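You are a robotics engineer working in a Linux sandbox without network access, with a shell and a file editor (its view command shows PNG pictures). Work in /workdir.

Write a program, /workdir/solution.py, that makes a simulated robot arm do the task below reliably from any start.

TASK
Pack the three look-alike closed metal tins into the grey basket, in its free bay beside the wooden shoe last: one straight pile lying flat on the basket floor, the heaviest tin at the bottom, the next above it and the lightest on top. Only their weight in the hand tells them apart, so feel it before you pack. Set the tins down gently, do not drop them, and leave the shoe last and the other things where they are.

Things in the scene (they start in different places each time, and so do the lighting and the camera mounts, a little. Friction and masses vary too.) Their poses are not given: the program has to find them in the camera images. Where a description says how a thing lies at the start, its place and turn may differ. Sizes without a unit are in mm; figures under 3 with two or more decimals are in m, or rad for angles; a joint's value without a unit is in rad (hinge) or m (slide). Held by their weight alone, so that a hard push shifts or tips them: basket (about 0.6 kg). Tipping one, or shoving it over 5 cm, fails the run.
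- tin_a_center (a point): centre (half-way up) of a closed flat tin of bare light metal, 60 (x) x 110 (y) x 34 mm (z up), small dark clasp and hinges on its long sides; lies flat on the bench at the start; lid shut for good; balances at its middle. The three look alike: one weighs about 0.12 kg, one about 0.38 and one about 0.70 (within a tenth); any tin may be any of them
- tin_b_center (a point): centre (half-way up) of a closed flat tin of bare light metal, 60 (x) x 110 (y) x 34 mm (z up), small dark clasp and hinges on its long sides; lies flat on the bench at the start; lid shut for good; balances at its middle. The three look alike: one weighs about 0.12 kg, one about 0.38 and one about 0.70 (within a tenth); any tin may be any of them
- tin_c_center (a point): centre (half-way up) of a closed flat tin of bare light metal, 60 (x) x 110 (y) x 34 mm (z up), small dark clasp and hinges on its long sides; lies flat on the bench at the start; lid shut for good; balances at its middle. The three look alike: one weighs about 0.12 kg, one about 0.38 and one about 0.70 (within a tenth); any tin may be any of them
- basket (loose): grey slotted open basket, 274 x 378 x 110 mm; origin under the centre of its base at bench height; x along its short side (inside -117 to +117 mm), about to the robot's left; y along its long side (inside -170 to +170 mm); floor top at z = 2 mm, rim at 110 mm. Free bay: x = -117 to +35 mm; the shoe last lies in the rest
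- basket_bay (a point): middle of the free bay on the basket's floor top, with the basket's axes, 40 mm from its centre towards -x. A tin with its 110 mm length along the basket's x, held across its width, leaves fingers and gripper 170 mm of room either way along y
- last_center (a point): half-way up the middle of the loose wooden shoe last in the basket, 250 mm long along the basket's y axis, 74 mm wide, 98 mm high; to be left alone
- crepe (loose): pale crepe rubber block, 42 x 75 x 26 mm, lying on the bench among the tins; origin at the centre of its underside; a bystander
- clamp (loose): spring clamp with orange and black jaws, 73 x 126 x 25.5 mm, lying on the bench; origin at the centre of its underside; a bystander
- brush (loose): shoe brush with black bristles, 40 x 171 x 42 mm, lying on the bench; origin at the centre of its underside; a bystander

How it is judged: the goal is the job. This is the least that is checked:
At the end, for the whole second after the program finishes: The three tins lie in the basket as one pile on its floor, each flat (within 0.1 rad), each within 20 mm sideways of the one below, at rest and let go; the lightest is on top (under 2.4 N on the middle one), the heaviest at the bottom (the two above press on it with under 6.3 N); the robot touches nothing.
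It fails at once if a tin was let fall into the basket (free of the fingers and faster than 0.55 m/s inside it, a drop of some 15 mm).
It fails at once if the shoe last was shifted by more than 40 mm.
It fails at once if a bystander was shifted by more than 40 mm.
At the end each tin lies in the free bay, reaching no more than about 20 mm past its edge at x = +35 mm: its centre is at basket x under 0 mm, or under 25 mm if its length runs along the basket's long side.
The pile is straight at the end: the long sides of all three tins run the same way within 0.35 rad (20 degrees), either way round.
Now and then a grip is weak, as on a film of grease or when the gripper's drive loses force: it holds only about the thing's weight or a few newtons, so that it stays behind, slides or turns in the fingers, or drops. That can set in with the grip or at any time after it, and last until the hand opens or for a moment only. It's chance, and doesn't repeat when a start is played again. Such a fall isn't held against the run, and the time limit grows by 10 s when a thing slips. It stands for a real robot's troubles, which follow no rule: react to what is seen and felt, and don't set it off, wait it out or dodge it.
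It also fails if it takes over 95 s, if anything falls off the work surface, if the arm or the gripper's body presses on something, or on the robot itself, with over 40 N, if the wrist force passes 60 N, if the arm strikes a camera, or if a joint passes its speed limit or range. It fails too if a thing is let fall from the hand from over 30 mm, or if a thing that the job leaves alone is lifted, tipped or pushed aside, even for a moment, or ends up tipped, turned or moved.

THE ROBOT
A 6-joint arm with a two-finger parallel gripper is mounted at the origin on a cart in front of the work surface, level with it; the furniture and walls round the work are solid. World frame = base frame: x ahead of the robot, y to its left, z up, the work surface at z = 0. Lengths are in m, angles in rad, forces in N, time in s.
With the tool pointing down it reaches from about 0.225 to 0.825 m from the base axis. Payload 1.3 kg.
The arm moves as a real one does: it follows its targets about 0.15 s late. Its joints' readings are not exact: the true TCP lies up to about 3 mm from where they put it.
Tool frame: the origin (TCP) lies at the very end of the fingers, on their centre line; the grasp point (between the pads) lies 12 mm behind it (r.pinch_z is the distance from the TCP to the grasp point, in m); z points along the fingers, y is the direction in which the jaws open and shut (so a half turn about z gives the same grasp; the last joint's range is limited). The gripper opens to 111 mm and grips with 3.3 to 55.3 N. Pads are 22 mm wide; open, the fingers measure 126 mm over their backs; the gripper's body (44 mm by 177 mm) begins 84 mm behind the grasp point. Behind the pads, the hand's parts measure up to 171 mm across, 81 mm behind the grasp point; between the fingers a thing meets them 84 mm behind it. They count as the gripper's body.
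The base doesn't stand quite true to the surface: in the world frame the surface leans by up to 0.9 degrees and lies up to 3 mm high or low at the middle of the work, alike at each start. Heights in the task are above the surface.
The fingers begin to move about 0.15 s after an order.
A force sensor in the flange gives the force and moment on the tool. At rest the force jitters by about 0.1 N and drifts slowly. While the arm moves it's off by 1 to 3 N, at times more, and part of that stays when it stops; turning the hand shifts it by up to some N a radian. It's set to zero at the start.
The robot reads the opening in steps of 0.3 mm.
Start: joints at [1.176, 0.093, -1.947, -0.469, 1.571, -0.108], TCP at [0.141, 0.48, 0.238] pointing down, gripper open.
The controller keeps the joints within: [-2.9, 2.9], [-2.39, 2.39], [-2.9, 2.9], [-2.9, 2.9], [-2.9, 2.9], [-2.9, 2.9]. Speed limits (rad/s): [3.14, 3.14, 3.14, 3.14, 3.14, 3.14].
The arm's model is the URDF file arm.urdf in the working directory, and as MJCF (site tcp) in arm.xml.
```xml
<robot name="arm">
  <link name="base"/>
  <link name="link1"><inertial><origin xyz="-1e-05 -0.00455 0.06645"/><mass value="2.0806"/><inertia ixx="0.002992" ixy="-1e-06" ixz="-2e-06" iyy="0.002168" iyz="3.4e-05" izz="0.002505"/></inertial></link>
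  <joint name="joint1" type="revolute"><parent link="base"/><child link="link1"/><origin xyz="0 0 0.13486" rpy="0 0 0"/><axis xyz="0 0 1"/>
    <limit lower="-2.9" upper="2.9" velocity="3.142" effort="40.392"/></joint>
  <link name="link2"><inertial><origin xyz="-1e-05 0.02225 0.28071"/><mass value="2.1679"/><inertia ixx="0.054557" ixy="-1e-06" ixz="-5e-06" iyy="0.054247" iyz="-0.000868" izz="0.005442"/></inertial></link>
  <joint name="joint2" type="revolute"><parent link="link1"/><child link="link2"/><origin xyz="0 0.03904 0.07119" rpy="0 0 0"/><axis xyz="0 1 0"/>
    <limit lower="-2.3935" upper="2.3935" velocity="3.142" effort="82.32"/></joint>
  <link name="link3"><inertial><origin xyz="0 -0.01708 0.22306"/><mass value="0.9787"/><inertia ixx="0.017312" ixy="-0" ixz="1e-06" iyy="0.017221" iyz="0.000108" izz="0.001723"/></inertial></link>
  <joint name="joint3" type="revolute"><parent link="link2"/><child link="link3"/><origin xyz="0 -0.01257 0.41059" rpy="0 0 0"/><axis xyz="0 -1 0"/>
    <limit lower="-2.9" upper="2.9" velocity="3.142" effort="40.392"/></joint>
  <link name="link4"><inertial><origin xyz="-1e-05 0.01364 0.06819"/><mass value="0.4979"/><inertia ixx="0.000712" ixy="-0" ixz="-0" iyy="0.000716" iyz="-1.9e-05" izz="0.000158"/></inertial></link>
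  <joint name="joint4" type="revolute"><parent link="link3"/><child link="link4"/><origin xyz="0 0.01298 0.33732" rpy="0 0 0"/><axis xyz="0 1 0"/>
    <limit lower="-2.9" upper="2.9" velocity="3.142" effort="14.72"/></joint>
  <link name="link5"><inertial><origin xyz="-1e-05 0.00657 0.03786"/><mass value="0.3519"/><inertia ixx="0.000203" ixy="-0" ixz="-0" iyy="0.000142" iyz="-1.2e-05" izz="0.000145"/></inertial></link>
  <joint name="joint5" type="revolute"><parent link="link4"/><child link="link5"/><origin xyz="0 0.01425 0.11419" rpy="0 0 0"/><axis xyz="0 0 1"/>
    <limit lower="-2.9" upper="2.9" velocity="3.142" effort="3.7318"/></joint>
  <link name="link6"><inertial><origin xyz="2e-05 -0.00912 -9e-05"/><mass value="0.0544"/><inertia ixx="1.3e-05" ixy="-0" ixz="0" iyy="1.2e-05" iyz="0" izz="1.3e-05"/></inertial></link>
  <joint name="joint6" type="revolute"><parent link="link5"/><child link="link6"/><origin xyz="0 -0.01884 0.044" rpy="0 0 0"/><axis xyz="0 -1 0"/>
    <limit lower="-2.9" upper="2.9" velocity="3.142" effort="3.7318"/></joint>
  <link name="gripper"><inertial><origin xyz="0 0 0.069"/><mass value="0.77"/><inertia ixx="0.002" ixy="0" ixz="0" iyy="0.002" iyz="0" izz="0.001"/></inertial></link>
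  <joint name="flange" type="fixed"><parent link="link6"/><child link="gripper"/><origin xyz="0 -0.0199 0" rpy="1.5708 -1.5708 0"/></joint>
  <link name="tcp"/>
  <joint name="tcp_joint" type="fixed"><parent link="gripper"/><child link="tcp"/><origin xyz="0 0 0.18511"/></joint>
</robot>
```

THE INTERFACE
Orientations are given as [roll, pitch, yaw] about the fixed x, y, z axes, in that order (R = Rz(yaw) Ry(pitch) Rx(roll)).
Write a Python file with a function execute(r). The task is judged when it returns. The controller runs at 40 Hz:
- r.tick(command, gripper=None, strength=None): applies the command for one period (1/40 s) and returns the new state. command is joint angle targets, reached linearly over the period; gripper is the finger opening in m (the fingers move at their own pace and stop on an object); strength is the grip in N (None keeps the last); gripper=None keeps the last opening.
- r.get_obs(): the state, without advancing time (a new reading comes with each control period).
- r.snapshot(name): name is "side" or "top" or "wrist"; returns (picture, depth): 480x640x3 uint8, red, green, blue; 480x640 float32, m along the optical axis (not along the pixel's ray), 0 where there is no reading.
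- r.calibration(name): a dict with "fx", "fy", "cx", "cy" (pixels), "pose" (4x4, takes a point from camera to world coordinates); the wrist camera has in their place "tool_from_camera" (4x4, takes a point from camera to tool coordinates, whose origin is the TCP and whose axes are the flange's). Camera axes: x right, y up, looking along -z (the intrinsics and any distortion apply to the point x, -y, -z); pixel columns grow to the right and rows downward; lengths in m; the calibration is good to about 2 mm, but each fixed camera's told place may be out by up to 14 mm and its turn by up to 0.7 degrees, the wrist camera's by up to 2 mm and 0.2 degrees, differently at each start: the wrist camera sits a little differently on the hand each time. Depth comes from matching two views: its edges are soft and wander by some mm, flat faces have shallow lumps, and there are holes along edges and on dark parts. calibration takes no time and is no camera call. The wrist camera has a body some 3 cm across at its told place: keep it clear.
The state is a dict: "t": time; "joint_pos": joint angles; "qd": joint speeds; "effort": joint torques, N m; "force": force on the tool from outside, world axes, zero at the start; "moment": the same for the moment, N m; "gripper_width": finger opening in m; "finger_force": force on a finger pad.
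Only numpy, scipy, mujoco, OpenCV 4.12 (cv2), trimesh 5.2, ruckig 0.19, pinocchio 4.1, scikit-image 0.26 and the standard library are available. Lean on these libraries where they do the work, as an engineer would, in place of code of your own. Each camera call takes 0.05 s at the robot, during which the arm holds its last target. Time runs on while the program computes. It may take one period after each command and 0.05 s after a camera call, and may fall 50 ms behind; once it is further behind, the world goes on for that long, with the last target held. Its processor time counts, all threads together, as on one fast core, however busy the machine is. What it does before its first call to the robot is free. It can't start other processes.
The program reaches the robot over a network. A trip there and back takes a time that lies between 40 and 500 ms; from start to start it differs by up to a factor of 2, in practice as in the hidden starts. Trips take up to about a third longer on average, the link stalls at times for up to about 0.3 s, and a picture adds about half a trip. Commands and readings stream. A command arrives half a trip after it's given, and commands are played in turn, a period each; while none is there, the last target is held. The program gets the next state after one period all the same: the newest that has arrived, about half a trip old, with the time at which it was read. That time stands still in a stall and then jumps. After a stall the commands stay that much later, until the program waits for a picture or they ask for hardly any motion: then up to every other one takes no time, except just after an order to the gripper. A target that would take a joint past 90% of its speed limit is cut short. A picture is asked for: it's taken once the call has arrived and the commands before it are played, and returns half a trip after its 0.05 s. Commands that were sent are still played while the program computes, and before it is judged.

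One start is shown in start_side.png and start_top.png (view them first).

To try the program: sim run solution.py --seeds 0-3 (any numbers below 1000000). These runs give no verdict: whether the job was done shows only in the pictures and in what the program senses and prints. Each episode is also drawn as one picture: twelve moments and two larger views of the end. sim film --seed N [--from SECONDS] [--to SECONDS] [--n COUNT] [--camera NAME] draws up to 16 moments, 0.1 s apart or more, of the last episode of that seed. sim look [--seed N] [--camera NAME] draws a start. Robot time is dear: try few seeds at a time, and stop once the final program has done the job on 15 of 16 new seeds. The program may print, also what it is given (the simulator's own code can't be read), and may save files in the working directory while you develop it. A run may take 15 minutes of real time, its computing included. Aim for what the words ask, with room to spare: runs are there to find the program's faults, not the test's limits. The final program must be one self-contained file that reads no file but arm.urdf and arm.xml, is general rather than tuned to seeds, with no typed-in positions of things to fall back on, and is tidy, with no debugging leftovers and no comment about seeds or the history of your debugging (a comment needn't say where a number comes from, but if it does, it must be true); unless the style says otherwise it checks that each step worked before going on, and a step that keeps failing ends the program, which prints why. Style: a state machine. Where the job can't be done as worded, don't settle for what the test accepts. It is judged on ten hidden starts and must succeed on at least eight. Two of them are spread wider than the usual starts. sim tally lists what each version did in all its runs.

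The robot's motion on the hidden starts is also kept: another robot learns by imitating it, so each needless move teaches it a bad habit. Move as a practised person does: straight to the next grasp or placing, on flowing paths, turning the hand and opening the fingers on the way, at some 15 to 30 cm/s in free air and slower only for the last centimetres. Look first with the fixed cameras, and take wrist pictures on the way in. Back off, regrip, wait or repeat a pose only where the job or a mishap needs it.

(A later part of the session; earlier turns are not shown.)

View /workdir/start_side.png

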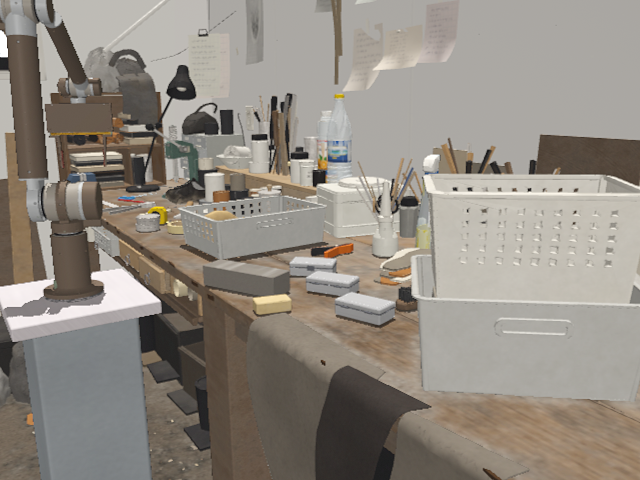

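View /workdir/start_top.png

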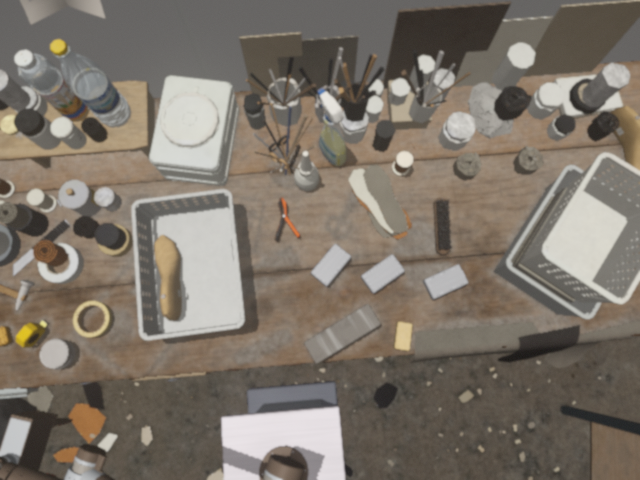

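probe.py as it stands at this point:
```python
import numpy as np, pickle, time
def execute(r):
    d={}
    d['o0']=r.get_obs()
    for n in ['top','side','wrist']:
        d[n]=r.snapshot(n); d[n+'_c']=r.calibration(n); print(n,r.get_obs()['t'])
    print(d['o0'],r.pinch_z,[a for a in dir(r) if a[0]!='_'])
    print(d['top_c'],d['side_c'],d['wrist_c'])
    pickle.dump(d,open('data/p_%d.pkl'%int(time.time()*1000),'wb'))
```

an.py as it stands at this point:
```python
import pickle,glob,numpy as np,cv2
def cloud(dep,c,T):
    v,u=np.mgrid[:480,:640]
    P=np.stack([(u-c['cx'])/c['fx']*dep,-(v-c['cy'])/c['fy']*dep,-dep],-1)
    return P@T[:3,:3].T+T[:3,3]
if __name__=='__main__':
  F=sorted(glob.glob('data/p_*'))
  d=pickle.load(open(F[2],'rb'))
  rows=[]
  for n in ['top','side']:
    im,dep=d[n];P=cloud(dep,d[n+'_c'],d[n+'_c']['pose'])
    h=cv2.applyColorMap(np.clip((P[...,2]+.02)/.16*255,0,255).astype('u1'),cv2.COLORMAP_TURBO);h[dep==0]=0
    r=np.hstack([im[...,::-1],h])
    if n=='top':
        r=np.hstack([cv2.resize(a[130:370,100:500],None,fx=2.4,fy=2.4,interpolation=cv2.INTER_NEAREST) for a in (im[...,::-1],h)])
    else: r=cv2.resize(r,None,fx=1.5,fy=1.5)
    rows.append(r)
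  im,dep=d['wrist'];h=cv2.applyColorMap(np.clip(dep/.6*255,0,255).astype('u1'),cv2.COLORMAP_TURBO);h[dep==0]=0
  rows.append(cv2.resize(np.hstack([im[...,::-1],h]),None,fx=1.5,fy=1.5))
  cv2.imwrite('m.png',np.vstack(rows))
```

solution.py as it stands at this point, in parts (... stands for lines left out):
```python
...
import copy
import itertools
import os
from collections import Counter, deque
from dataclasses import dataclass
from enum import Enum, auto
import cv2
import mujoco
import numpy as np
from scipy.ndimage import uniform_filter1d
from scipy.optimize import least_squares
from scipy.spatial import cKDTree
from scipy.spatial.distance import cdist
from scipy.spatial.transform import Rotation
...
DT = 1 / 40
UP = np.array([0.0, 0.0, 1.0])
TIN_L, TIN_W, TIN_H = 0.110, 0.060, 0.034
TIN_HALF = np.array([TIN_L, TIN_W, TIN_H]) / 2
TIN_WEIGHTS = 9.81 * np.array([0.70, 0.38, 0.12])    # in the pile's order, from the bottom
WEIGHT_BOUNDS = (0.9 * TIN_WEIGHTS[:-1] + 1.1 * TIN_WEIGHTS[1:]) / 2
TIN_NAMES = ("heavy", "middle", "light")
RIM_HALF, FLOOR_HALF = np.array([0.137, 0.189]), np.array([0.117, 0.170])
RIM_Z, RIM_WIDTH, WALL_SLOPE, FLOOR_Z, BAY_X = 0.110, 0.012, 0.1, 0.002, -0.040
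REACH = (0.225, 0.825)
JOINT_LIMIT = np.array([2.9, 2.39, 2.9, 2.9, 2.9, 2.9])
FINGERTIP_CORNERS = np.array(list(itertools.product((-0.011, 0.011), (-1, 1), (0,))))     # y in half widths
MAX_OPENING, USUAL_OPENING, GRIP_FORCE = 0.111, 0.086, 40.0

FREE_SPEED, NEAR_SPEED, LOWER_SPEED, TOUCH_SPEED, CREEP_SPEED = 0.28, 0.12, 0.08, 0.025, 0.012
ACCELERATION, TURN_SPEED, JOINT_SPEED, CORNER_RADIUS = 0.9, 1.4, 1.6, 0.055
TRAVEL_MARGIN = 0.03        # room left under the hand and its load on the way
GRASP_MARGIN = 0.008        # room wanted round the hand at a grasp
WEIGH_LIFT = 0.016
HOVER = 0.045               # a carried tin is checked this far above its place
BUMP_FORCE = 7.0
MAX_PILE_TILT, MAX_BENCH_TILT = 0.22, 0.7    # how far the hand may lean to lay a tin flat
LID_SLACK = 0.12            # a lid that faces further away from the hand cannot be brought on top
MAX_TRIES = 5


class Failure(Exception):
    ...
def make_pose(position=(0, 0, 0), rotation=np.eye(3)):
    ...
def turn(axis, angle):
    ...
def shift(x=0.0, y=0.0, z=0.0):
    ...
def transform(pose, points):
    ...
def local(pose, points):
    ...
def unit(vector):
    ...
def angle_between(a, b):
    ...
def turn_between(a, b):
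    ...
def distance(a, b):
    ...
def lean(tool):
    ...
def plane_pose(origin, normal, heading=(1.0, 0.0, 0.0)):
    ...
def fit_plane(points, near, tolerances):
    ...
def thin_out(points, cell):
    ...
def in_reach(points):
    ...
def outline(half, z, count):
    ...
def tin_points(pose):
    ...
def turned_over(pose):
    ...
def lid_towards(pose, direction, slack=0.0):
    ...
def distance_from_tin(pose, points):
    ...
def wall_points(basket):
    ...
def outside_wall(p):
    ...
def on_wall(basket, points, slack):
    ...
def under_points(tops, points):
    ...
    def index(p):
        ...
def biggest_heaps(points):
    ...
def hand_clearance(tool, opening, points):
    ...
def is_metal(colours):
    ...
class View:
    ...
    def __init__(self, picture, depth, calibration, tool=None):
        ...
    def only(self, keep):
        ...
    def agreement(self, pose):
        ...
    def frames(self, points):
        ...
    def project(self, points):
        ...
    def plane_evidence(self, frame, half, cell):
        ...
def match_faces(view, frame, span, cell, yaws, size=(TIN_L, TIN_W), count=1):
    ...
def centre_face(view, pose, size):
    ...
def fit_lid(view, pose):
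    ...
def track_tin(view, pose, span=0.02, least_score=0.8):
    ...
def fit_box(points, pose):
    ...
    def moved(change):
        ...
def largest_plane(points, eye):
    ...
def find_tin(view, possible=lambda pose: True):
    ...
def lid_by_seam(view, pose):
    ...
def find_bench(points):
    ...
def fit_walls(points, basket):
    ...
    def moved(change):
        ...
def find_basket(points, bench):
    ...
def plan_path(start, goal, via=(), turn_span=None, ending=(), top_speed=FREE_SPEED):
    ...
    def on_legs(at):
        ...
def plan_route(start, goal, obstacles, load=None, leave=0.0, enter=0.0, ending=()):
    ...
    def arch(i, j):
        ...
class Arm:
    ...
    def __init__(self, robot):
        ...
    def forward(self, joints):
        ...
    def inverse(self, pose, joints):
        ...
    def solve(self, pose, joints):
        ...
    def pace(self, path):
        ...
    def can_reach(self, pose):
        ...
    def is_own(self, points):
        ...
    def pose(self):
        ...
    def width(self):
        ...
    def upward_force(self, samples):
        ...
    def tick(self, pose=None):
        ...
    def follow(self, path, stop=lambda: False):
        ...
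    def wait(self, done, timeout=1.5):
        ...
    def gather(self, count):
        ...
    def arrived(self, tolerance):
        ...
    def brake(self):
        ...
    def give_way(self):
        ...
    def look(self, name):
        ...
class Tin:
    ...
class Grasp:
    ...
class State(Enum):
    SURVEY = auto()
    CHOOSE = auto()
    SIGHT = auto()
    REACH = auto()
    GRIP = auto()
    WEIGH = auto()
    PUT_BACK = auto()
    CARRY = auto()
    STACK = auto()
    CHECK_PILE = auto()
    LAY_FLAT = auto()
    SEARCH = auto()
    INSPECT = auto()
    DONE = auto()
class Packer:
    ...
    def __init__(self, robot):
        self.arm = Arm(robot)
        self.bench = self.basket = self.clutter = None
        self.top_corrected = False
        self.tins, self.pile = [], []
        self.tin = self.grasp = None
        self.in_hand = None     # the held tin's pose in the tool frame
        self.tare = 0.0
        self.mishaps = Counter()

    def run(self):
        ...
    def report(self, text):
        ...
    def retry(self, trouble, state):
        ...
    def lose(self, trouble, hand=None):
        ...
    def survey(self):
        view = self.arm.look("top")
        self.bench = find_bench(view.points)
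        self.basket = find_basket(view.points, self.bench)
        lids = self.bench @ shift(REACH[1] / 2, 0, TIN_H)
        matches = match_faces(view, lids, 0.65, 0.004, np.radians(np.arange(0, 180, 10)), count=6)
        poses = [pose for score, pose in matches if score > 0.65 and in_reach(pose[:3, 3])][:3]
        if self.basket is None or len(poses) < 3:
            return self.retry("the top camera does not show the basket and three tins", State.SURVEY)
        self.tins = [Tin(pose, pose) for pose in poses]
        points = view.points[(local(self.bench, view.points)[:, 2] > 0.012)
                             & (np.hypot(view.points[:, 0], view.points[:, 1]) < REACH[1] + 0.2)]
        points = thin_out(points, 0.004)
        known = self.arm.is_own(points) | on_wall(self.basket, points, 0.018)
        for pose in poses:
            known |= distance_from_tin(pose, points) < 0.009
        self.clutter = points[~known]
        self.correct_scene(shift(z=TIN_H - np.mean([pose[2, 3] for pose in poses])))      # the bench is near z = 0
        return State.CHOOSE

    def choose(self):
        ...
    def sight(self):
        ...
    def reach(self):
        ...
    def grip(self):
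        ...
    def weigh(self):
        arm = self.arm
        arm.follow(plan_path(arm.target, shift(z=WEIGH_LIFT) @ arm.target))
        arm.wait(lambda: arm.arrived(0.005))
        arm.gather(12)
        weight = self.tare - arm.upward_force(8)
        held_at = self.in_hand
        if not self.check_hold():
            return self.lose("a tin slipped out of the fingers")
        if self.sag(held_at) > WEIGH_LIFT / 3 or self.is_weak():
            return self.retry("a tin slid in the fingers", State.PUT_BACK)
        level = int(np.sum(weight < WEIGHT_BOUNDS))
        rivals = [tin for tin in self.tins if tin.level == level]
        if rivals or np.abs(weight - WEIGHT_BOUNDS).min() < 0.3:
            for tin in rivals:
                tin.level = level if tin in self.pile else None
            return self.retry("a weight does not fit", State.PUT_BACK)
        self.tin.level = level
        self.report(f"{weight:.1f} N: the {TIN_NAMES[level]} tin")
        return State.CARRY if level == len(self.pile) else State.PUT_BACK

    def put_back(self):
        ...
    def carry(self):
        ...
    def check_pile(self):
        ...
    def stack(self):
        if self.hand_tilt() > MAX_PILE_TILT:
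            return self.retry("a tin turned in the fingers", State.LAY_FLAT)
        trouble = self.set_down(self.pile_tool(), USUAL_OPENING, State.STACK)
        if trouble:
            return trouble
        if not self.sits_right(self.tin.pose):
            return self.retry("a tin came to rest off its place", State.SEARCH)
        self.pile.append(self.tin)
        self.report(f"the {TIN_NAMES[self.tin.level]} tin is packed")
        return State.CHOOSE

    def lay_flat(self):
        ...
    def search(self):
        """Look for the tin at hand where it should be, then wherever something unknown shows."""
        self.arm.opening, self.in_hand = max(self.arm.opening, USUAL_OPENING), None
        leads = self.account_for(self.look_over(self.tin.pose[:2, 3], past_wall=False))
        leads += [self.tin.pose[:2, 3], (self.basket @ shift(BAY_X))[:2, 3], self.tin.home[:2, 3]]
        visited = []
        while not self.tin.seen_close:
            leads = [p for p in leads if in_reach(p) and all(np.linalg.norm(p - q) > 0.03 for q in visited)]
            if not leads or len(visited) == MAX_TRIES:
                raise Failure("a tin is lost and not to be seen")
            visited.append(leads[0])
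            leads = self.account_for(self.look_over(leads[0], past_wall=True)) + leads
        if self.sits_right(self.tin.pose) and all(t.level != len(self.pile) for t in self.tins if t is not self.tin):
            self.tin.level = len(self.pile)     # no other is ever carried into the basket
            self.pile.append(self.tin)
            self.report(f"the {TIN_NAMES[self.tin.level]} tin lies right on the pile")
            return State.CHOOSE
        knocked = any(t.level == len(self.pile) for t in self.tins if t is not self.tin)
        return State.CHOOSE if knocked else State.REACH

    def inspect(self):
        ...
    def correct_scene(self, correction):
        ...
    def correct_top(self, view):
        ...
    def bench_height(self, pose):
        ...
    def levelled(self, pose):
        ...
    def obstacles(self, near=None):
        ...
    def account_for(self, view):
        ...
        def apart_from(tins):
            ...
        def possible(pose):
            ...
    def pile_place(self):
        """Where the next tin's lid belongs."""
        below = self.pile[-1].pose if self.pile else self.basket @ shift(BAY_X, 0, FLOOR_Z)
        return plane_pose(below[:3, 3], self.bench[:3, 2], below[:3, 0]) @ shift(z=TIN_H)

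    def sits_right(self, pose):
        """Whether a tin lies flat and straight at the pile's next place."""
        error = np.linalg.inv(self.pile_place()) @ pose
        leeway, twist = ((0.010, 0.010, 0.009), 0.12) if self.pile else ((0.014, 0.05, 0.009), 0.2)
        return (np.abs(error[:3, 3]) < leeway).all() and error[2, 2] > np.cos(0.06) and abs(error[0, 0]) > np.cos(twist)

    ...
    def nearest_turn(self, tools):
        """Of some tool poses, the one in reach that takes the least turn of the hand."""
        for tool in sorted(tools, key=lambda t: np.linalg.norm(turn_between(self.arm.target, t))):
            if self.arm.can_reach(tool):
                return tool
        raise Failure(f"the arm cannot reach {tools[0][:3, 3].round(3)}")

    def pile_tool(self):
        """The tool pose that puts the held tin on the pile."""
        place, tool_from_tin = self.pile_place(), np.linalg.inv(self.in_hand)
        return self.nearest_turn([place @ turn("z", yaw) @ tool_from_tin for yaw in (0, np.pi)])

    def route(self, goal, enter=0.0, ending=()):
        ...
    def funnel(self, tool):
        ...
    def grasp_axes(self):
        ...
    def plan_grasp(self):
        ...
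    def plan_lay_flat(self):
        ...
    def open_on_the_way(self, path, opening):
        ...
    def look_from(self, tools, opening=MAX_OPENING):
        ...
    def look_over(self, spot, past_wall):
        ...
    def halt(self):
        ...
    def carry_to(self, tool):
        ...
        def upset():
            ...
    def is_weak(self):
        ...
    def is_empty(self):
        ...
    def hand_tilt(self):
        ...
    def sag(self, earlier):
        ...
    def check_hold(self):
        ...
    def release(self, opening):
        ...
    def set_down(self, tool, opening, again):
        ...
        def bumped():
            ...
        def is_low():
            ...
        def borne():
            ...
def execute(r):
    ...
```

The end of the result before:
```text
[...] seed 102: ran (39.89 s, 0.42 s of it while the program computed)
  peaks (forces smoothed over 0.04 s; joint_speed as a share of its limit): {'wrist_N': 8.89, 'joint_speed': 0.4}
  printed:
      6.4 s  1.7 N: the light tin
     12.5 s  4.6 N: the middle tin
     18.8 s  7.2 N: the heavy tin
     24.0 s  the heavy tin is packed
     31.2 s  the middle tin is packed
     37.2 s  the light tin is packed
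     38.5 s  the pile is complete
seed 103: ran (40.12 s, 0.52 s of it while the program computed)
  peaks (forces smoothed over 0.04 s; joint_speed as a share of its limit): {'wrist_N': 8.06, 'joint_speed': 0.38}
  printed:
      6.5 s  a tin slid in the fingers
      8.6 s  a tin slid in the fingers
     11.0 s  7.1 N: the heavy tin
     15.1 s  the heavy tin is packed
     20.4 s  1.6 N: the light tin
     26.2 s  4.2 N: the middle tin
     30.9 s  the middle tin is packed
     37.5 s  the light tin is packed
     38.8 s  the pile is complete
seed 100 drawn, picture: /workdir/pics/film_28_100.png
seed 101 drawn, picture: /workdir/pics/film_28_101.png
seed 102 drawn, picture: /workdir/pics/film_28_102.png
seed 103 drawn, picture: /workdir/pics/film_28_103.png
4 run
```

```bash
cd /workdir; cat > ends.py <<'E'
import sys,glob,cv2,numpy as np
I=[]
for s in sys.argv[1:]:
    f=max(glob.glob(f'pics/film_*_{s}.png'),key=lambda f:int(f.split('_')[1]));im=cv2.imread(f)[675:]
    im=np.hstack([im[:,60:540],cv2.resize(im[110:350,700:1100],(750,450))]);cv2.putText(im,s,(200,30),0,1,(0,255,255),2);I.append(cv2.resize(im,None,fx=.78,fy=.78,interpolation=cv2.INTER_AREA))
cv2.imwrite('m.png',np.vstack([np.hstack(I[k:k+2]) for k in range(0,len(I),2)]))
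E
python3 ends.py 100 101 102 103
```

View /workdir/m.png

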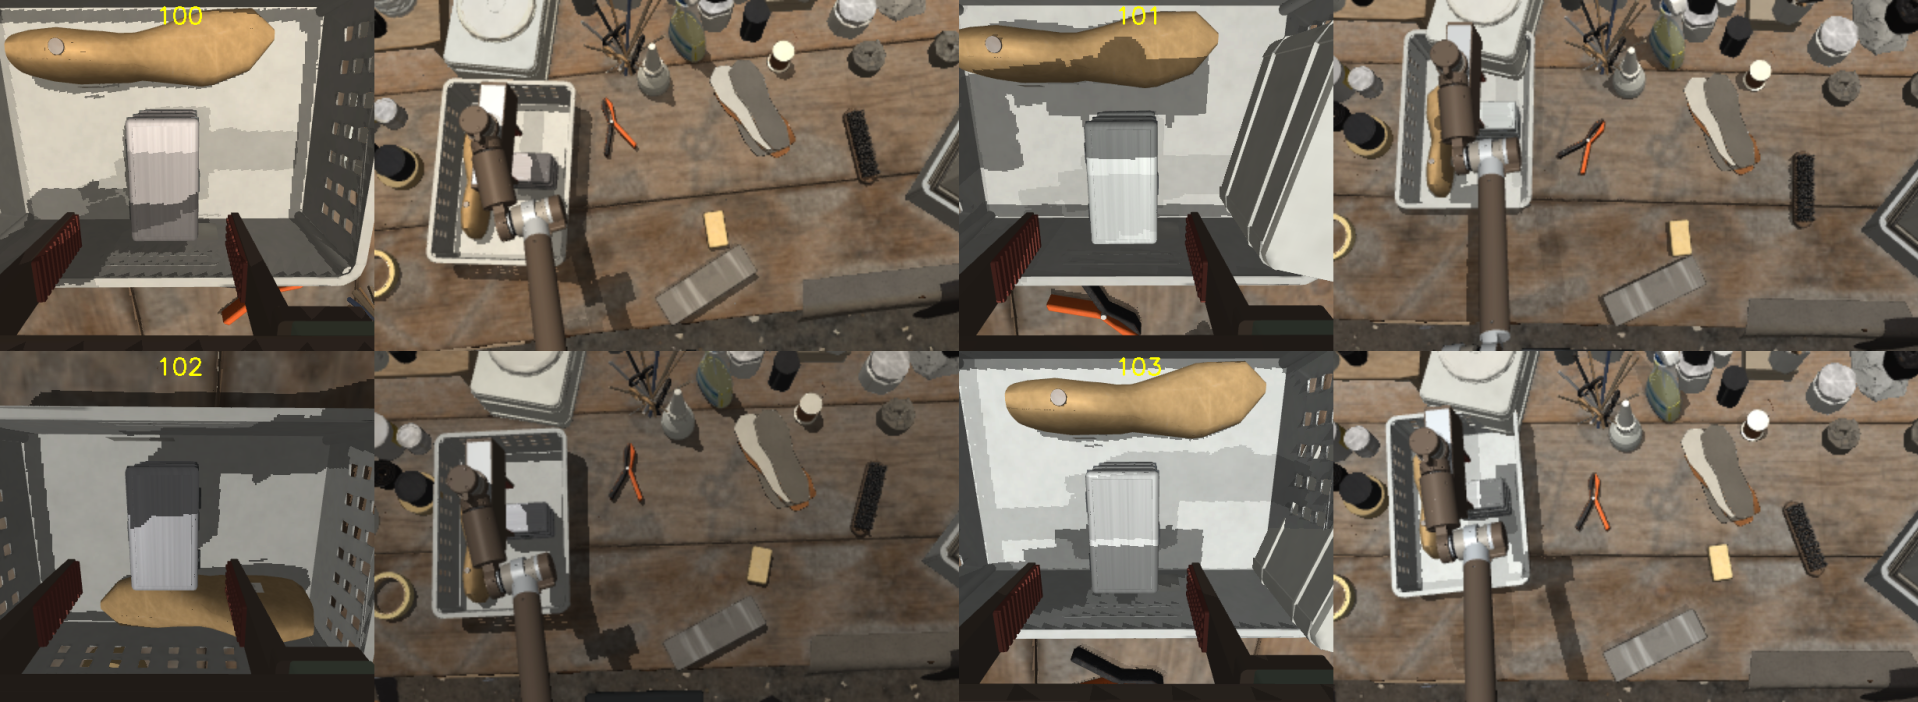

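```bash
cd /workdir; python3 - <<'E'
s=open('solution.py').read()
def rep(a,b):
    global s
    assert s.count(a)==1,(s.count(a),a)
    s=s.replace(a,b)
rep("WEIGH_LIFT = 0.016\n","WEIGH_LIFT = 0.016\nWEIGH_BIAS = 0.3            # the sensor reads about this much too heavy just after a lift\n")
rep("weight = self.tare - arm.upward_force(8)","weight = self.tare - arm.upward_force(8) - WEIGH_BIAS")
rep('''        self.pile.append(self.tin)
        self.report(f"the {TIN_NAMES[self.tin.level]} tin is packed")''','''        self.pile.append(self.tin)
        self.mishaps.clear()
        self.report(f"the {TIN_NAMES[self.tin.level]} tin is packed")''')
rep("        self.top_corrected = False\n","        self.bay = None         # the pile's place on the floor, in the basket's frame\n        self.top_corrected = False\n")
rep('''# the bench is near z = 0
''','''# the bench is near z = 0
        self.bay = self.plan_bay()
''')
rep("self.basket @ shift(BAY_X, 0, FLOOR_Z)","self.basket @ self.bay")
rep("(self.basket @ shift(BAY_X))[:2, 3]","(self.basket @ self.bay)[:2, 3]")
rep("((0.014, 0.05, 0.009), 0.2)","((0.014, 0.03, 0.009), 0.2)")
rep('''    def pile_tool(self):''','''    def plan_bay(self):
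        """The middle of the free bay, or a place along it if something leaves the hand little room there."""
        def merit(place):
            tool = self.basket @ place @ shift(z=0.008) @ turn("x", np.pi)
            room = min(hand_clearance(tool @ turn("z", yaw), USUAL_OPENING, obstacles) for yaw in (0, np.pi))
            return min(room, TRAVEL_MARGIN) - 0.1 * abs(place[1, 3])

        obstacles = self.obstacles()
        obstacles = obstacles[(np.abs(local(self.basket, obstacles)[:, :2]) < RIM_HALF + 0.02).all(axis=1)
                              & (local(self.basket, obstacles)[:, 2] > TIN_H)]
        return max((shift(BAY_X, y, FLOOR_Z) for y in np.linspace(-0.06, 0.06, 7)), key=merit)

    def pile_tool(self):''')
open('solution.py','w').write(s)
E
cat > t4.py <<'E'
import pickle,glob,numpy as np
from solution import *
class R:
    def get_obs(s): return s.o
    def snapshot(s,n): return s.x
    def calibration(s,n): return s.c
for f in sorted(glob.glob('data/*.pkl')):
    d=pickle.load(open(f,'rb'));r=R()
    if 'p_' in f: r.o,r.x,r.c=d['o0'],d['top'],d['top_c']
    else: s=d[1][0];r.o,r.x,r.c=s[4],s[2],s[3]
    P=Packer(r);st=P.survey();o=P.obstacles();o=o[o[:,2]>.04]
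    print(st.name,P.basket[:2,3].round(3),P.bay[:2,3].round(3),round(hand_clearance(P.basket@shift(BAY_X,0,.01)@turn('x',np.pi),.086,o),3),round(hand_clearance(P.basket@P.bay@shift(z=.008)@turn('x',np.pi),.086,o),3))
E
python3 t4.py | sort -u; awk 'length>120{print FNR": "length}' solution.py
```

```text
CHOOSE [0.494 0.222] [-0.04  0.  ] 0.057 0.057
CHOOSE [0.512 0.261] [-0.04  0.  ] 0.057 0.057
CHOOSE [0.517 0.229] [-0.04  0.  ] 0.057 0.057
CHOOSE [0.543 0.203] [-0.04  0.  ] 0.06 0.06
CHOOSE [0.554 0.235] [-0.04  0.  ] 0.057 0.057
CHOOSE [0.582 0.223] [-0.04  0.  ] 0.058 0.058
CHOOSE [0.596 0.201] [-0.04  0.  ] 0.058 0.058
CHOOSE [0.599 0.194] [-0.04  0.  ] 0.059 0.059
CHOOSE [0.6   0.212] [-0.04  0.  ] 0.058 0.058
CHOOSE [0.603 0.184] [-0.04  0.  ] 0.058 0.058
CHOOSE [0.604 0.212] [-0.04  0.  ] 0.057 0.057
CHOOSE [0.618 0.195] [-0.04  0.  ] 0.056 0.056
CHOOSE [0.624 0.186] [-0.04  0.  ] 0.059 0.059
CHOOSE [0.657 0.239] [-0.04  0.  ] 0.059 0.059
```

```bash
cd /workdir; sim run solution.py --seeds 200-207 | grep -v drawn; python3 ends.py 200 201 202 203 204 205 206 207
```

View /workdir/m.png

```text
seed 200: ran (35.46 s, 0.38 s of it while the program computed)
  peaks (forces smoothed over 0.04 s; joint_speed as a share of its limit): {'wrist_N': 7.98, 'joint_speed': 0.41}
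  printed:
      6.6 s  7.0 N: the heavy tin
     10.3 s  the heavy tin is packed
     15.7 s  1.1 N: the light tin
     22.0 s  4.2 N: the middle tin
     26.1 s  the middle tin is packed
     32.8 s  the light tin is packed
     34.1 s  the pile is complete
seed 201: ran (34.65 s, 0.39 s of it while the program computed)
  peaks (forces smoothed over 0.04 s; joint_speed as a share of its limit): {'wrist_N': 8.49, 'joint_speed': 0.42}
  printed:
      6.5 s  6.8 N: the heavy tin
     10.5 s  the heavy tin is packed
     15.5 s  1.3 N: the light tin
     21.4 s  3.7 N: the middle tin
     25.7 s  the middle tin is packed
     32.0 s  the light tin is packed
     33.3 s  the pile is complete
seed 202: stopped at 12.07 s: joint 6 passed its speed limit (12.07 s, 0.6 s of it while the program computed)
  peaks (forces smoothed over 0.04 s; joint_speed as a share of its limit): {'wrist_N': 47.39, 'joint_speed': 1.21}
  printed:
      4.5 s  the hand met something on its way down
      9.6 s  6.9 N: the heavy tin
seed 203: ran (37.72 s, 0.54 s of it while the program computed)
  peaks (forces smoothed over 0.04 s; joint_speed as a share of its limit): {'wrist_N': 9.15, 'joint_speed': 0.41}
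  printed:
      6.4 s  1.1 N: the light tin
     11.7 s  3.7 N: the middle tin
     17.9 s  7.6 N: the heavy tin
     22.7 s  the heavy tin is packed
     29.4 s  the middle tin is packed
     35.1 s  the light tin is packed
     36.4 s  the pile is complete
seed 204: ran (43.68 s, 0.78 s of it while the program computed)
  peaks (forces smoothed over 0.04 s; joint_speed as a share of its limit): {'wrist_N': 8.47, 'joint_speed': 0.28}
  printed:
      7.3 s  1.4 N: the light tin
     13.1 s  a tin slid in the fingers
     15.3 s  a tin slid in the fingers
     16.0 s  a tin slipped out of the fingers
     20.4 s  6.9 N: the heavy tin
     24.9 s  the heavy tin is packed
     29.8 s  3.9 N: the middle tin
     34.4 s  the middle tin is packed
     41.2 s  the light tin is packed
     42.4 s  the pile is complete
seed 205: ran (34.95 s, 0.24 s of it while the program computed)
  peaks (forces smoothed over 0.04 s; joint_speed as a share of its limit): {'wrist_N': 9.04, 'joint_speed': 0.53}
  printed:
      6.1 s  1.1 N: the light tin
     11.8 s  7.2 N: the heavy tin
     16.4 s  the heavy tin is packed
     22.0 s  4.0 N: the middle tin
     26.1 s  the middle tin is packed
     32.2 s  the light tin is packed
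     33.6 s  the pile is complete
seed 206: ran (34.58 s, 0.24 s of it while the program computed)
  peaks (forces smoothed over 0.04 s; joint_speed as a share of its limit): {'wrist_N': 8.51, 'joint_speed': 0.53}
  printed:
      6.9 s  7.5 N: the heavy tin
      8.1 s  the grip faltered
     11.6 s  the heavy tin is packed
     16.9 s  3.8 N: the middle tin
     21.4 s  the middle tin is packed
     27.4 s  1.4 N: the light tin
     31.9 s  the light tin is packed
     33.2 s  the pile is complete
seed 207: ran (36.99 s, 0.44 s of it while the program computed)
  peaks (forces smoothed over 0.04 s; joint_speed as a share of its limit): {'wrist_N': 8.22, 'joint_speed': 0.53}
  printed:
      6.0 s  1.1 N: the light tin
     12.0 s  3.8 N: the middle tin
     17.3 s  6.9 N: the heavy tin
     21.7 s  the heavy tin is packed
     28.0 s  the middle tin is packed
     34.4 s  the light tin is packed
     35.7 s  the pile is complete
8 run
```

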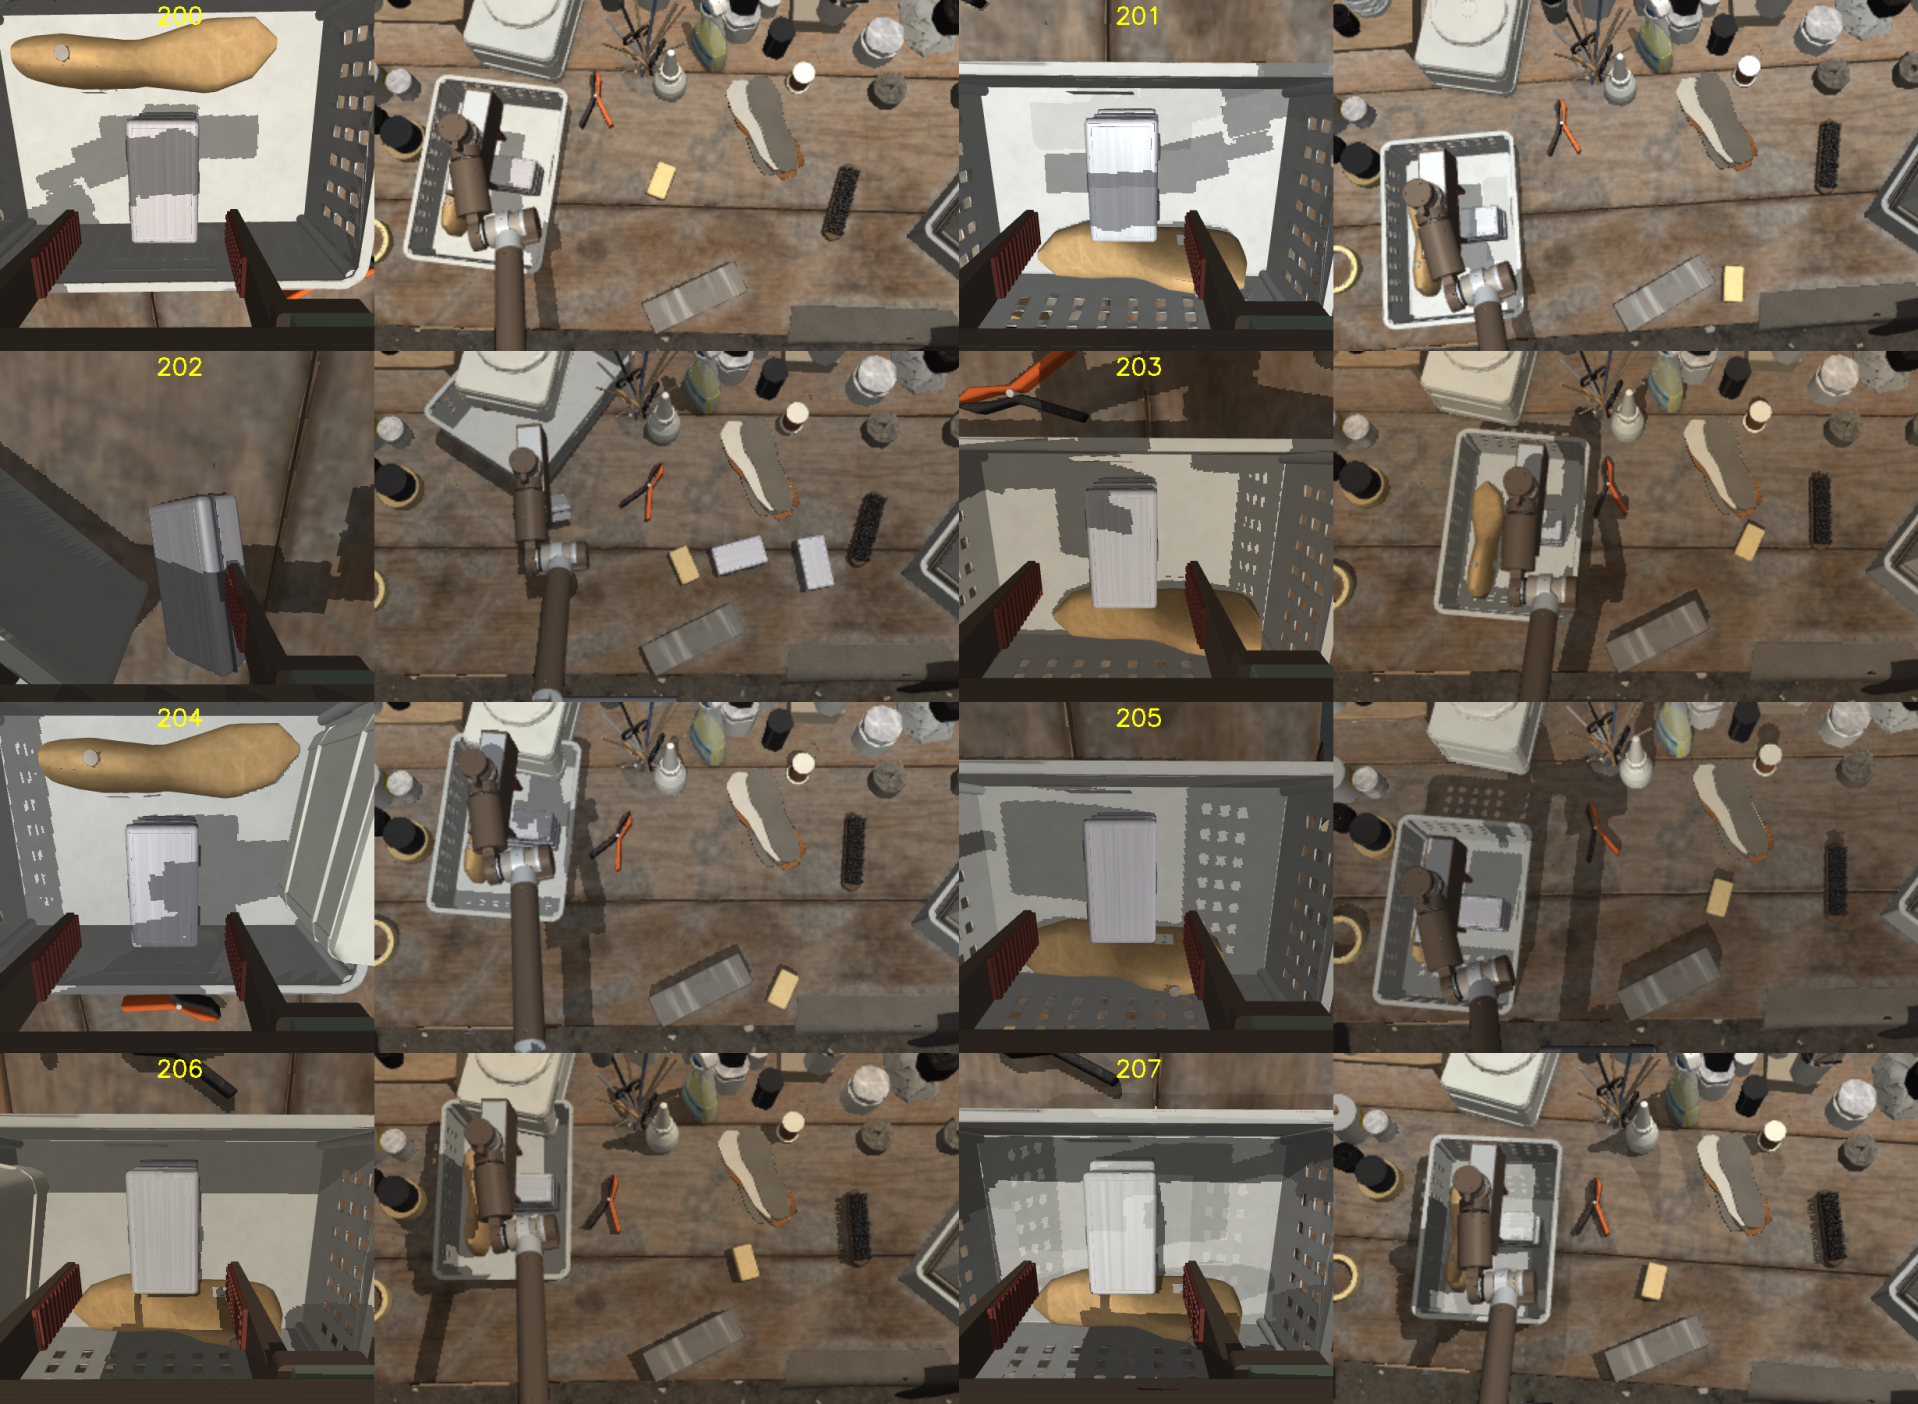

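```bash
cd /workdir; sim run probe.py --seeds 202 >/dev/null; f=$(ls -t data/p_* | head -1); echo $f; cat > t5.py <<'E'
import pickle,sys,numpy as np
from solution import *
class R:
    def get_obs(s): return s.o
    def snapshot(s,n): return s.x
    def calibration(s,n): return s.c
d=pickle.load(open(sys.argv[1],'rb'));r=R();r.o,r.x,r.c=d['o0'],d['top'],d['top_c']
P=Packer(r);P.survey();v=P.arm.look('top');b=find_bench(v.points);B=find_basket(v.points,b);print(B,P.bay,[t.pose[:3,3] for t in P.tins])
im=cv2.resize(d['top'][0][...,::-1],None,fx=2,fy=2)
u,w,_=v.project(transform(B,outline(RIM_HALF,RIM_Z,60)));im[(w*2).astype(int),(u*2).astype(int)]=(0,0,255)
from an import cloud
h=local(b,cloud(d['top'][1],r.c,r.c['pose']))[...,2];h=cv2.resize(cv2.applyColorMap(np.clip((h+.02)/.2*255,0,255).astype('u1'),cv2.COLORMAP_TURBO),None,fx=2,fy=2)
cv2.imwrite('m2.png',np.hstack([im[100:740,150:1000],h[100:740,150:1000]]))
E
python3 t5.py $f; ls pics/*_202.png; cp $(ls -t pics/film*_202.png | tail -1) m.png
```

View /workdir/m2.png

View /workdir/m.png

```text
data/p_1799223100947.pkl
[[-0.04864157 -0.99871045 -0.01454074  0.62922538]
 [ 0.99880647 -0.04857137 -0.00514313  0.14325585]
 [ 0.00443024 -0.01477355  0.99988105  0.00734269]
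 [ 0.          0.          0.          1.        ]] [[ 1.     0.     0.    -0.04 ]
 [ 0.     1.     0.     0.   ]
 [ 0.     0.     1.     0.002]
 [ 0.     0.     0.     1.   ]] [array([ 0.50728217, -0.04905234,  0.03500886]), array([ 0.52310064, -0.28881859,  0.0340056 ]), array([ 0.50874448, -0.4465425 ,  0.03298554])]
pics/film_36_202.png
```

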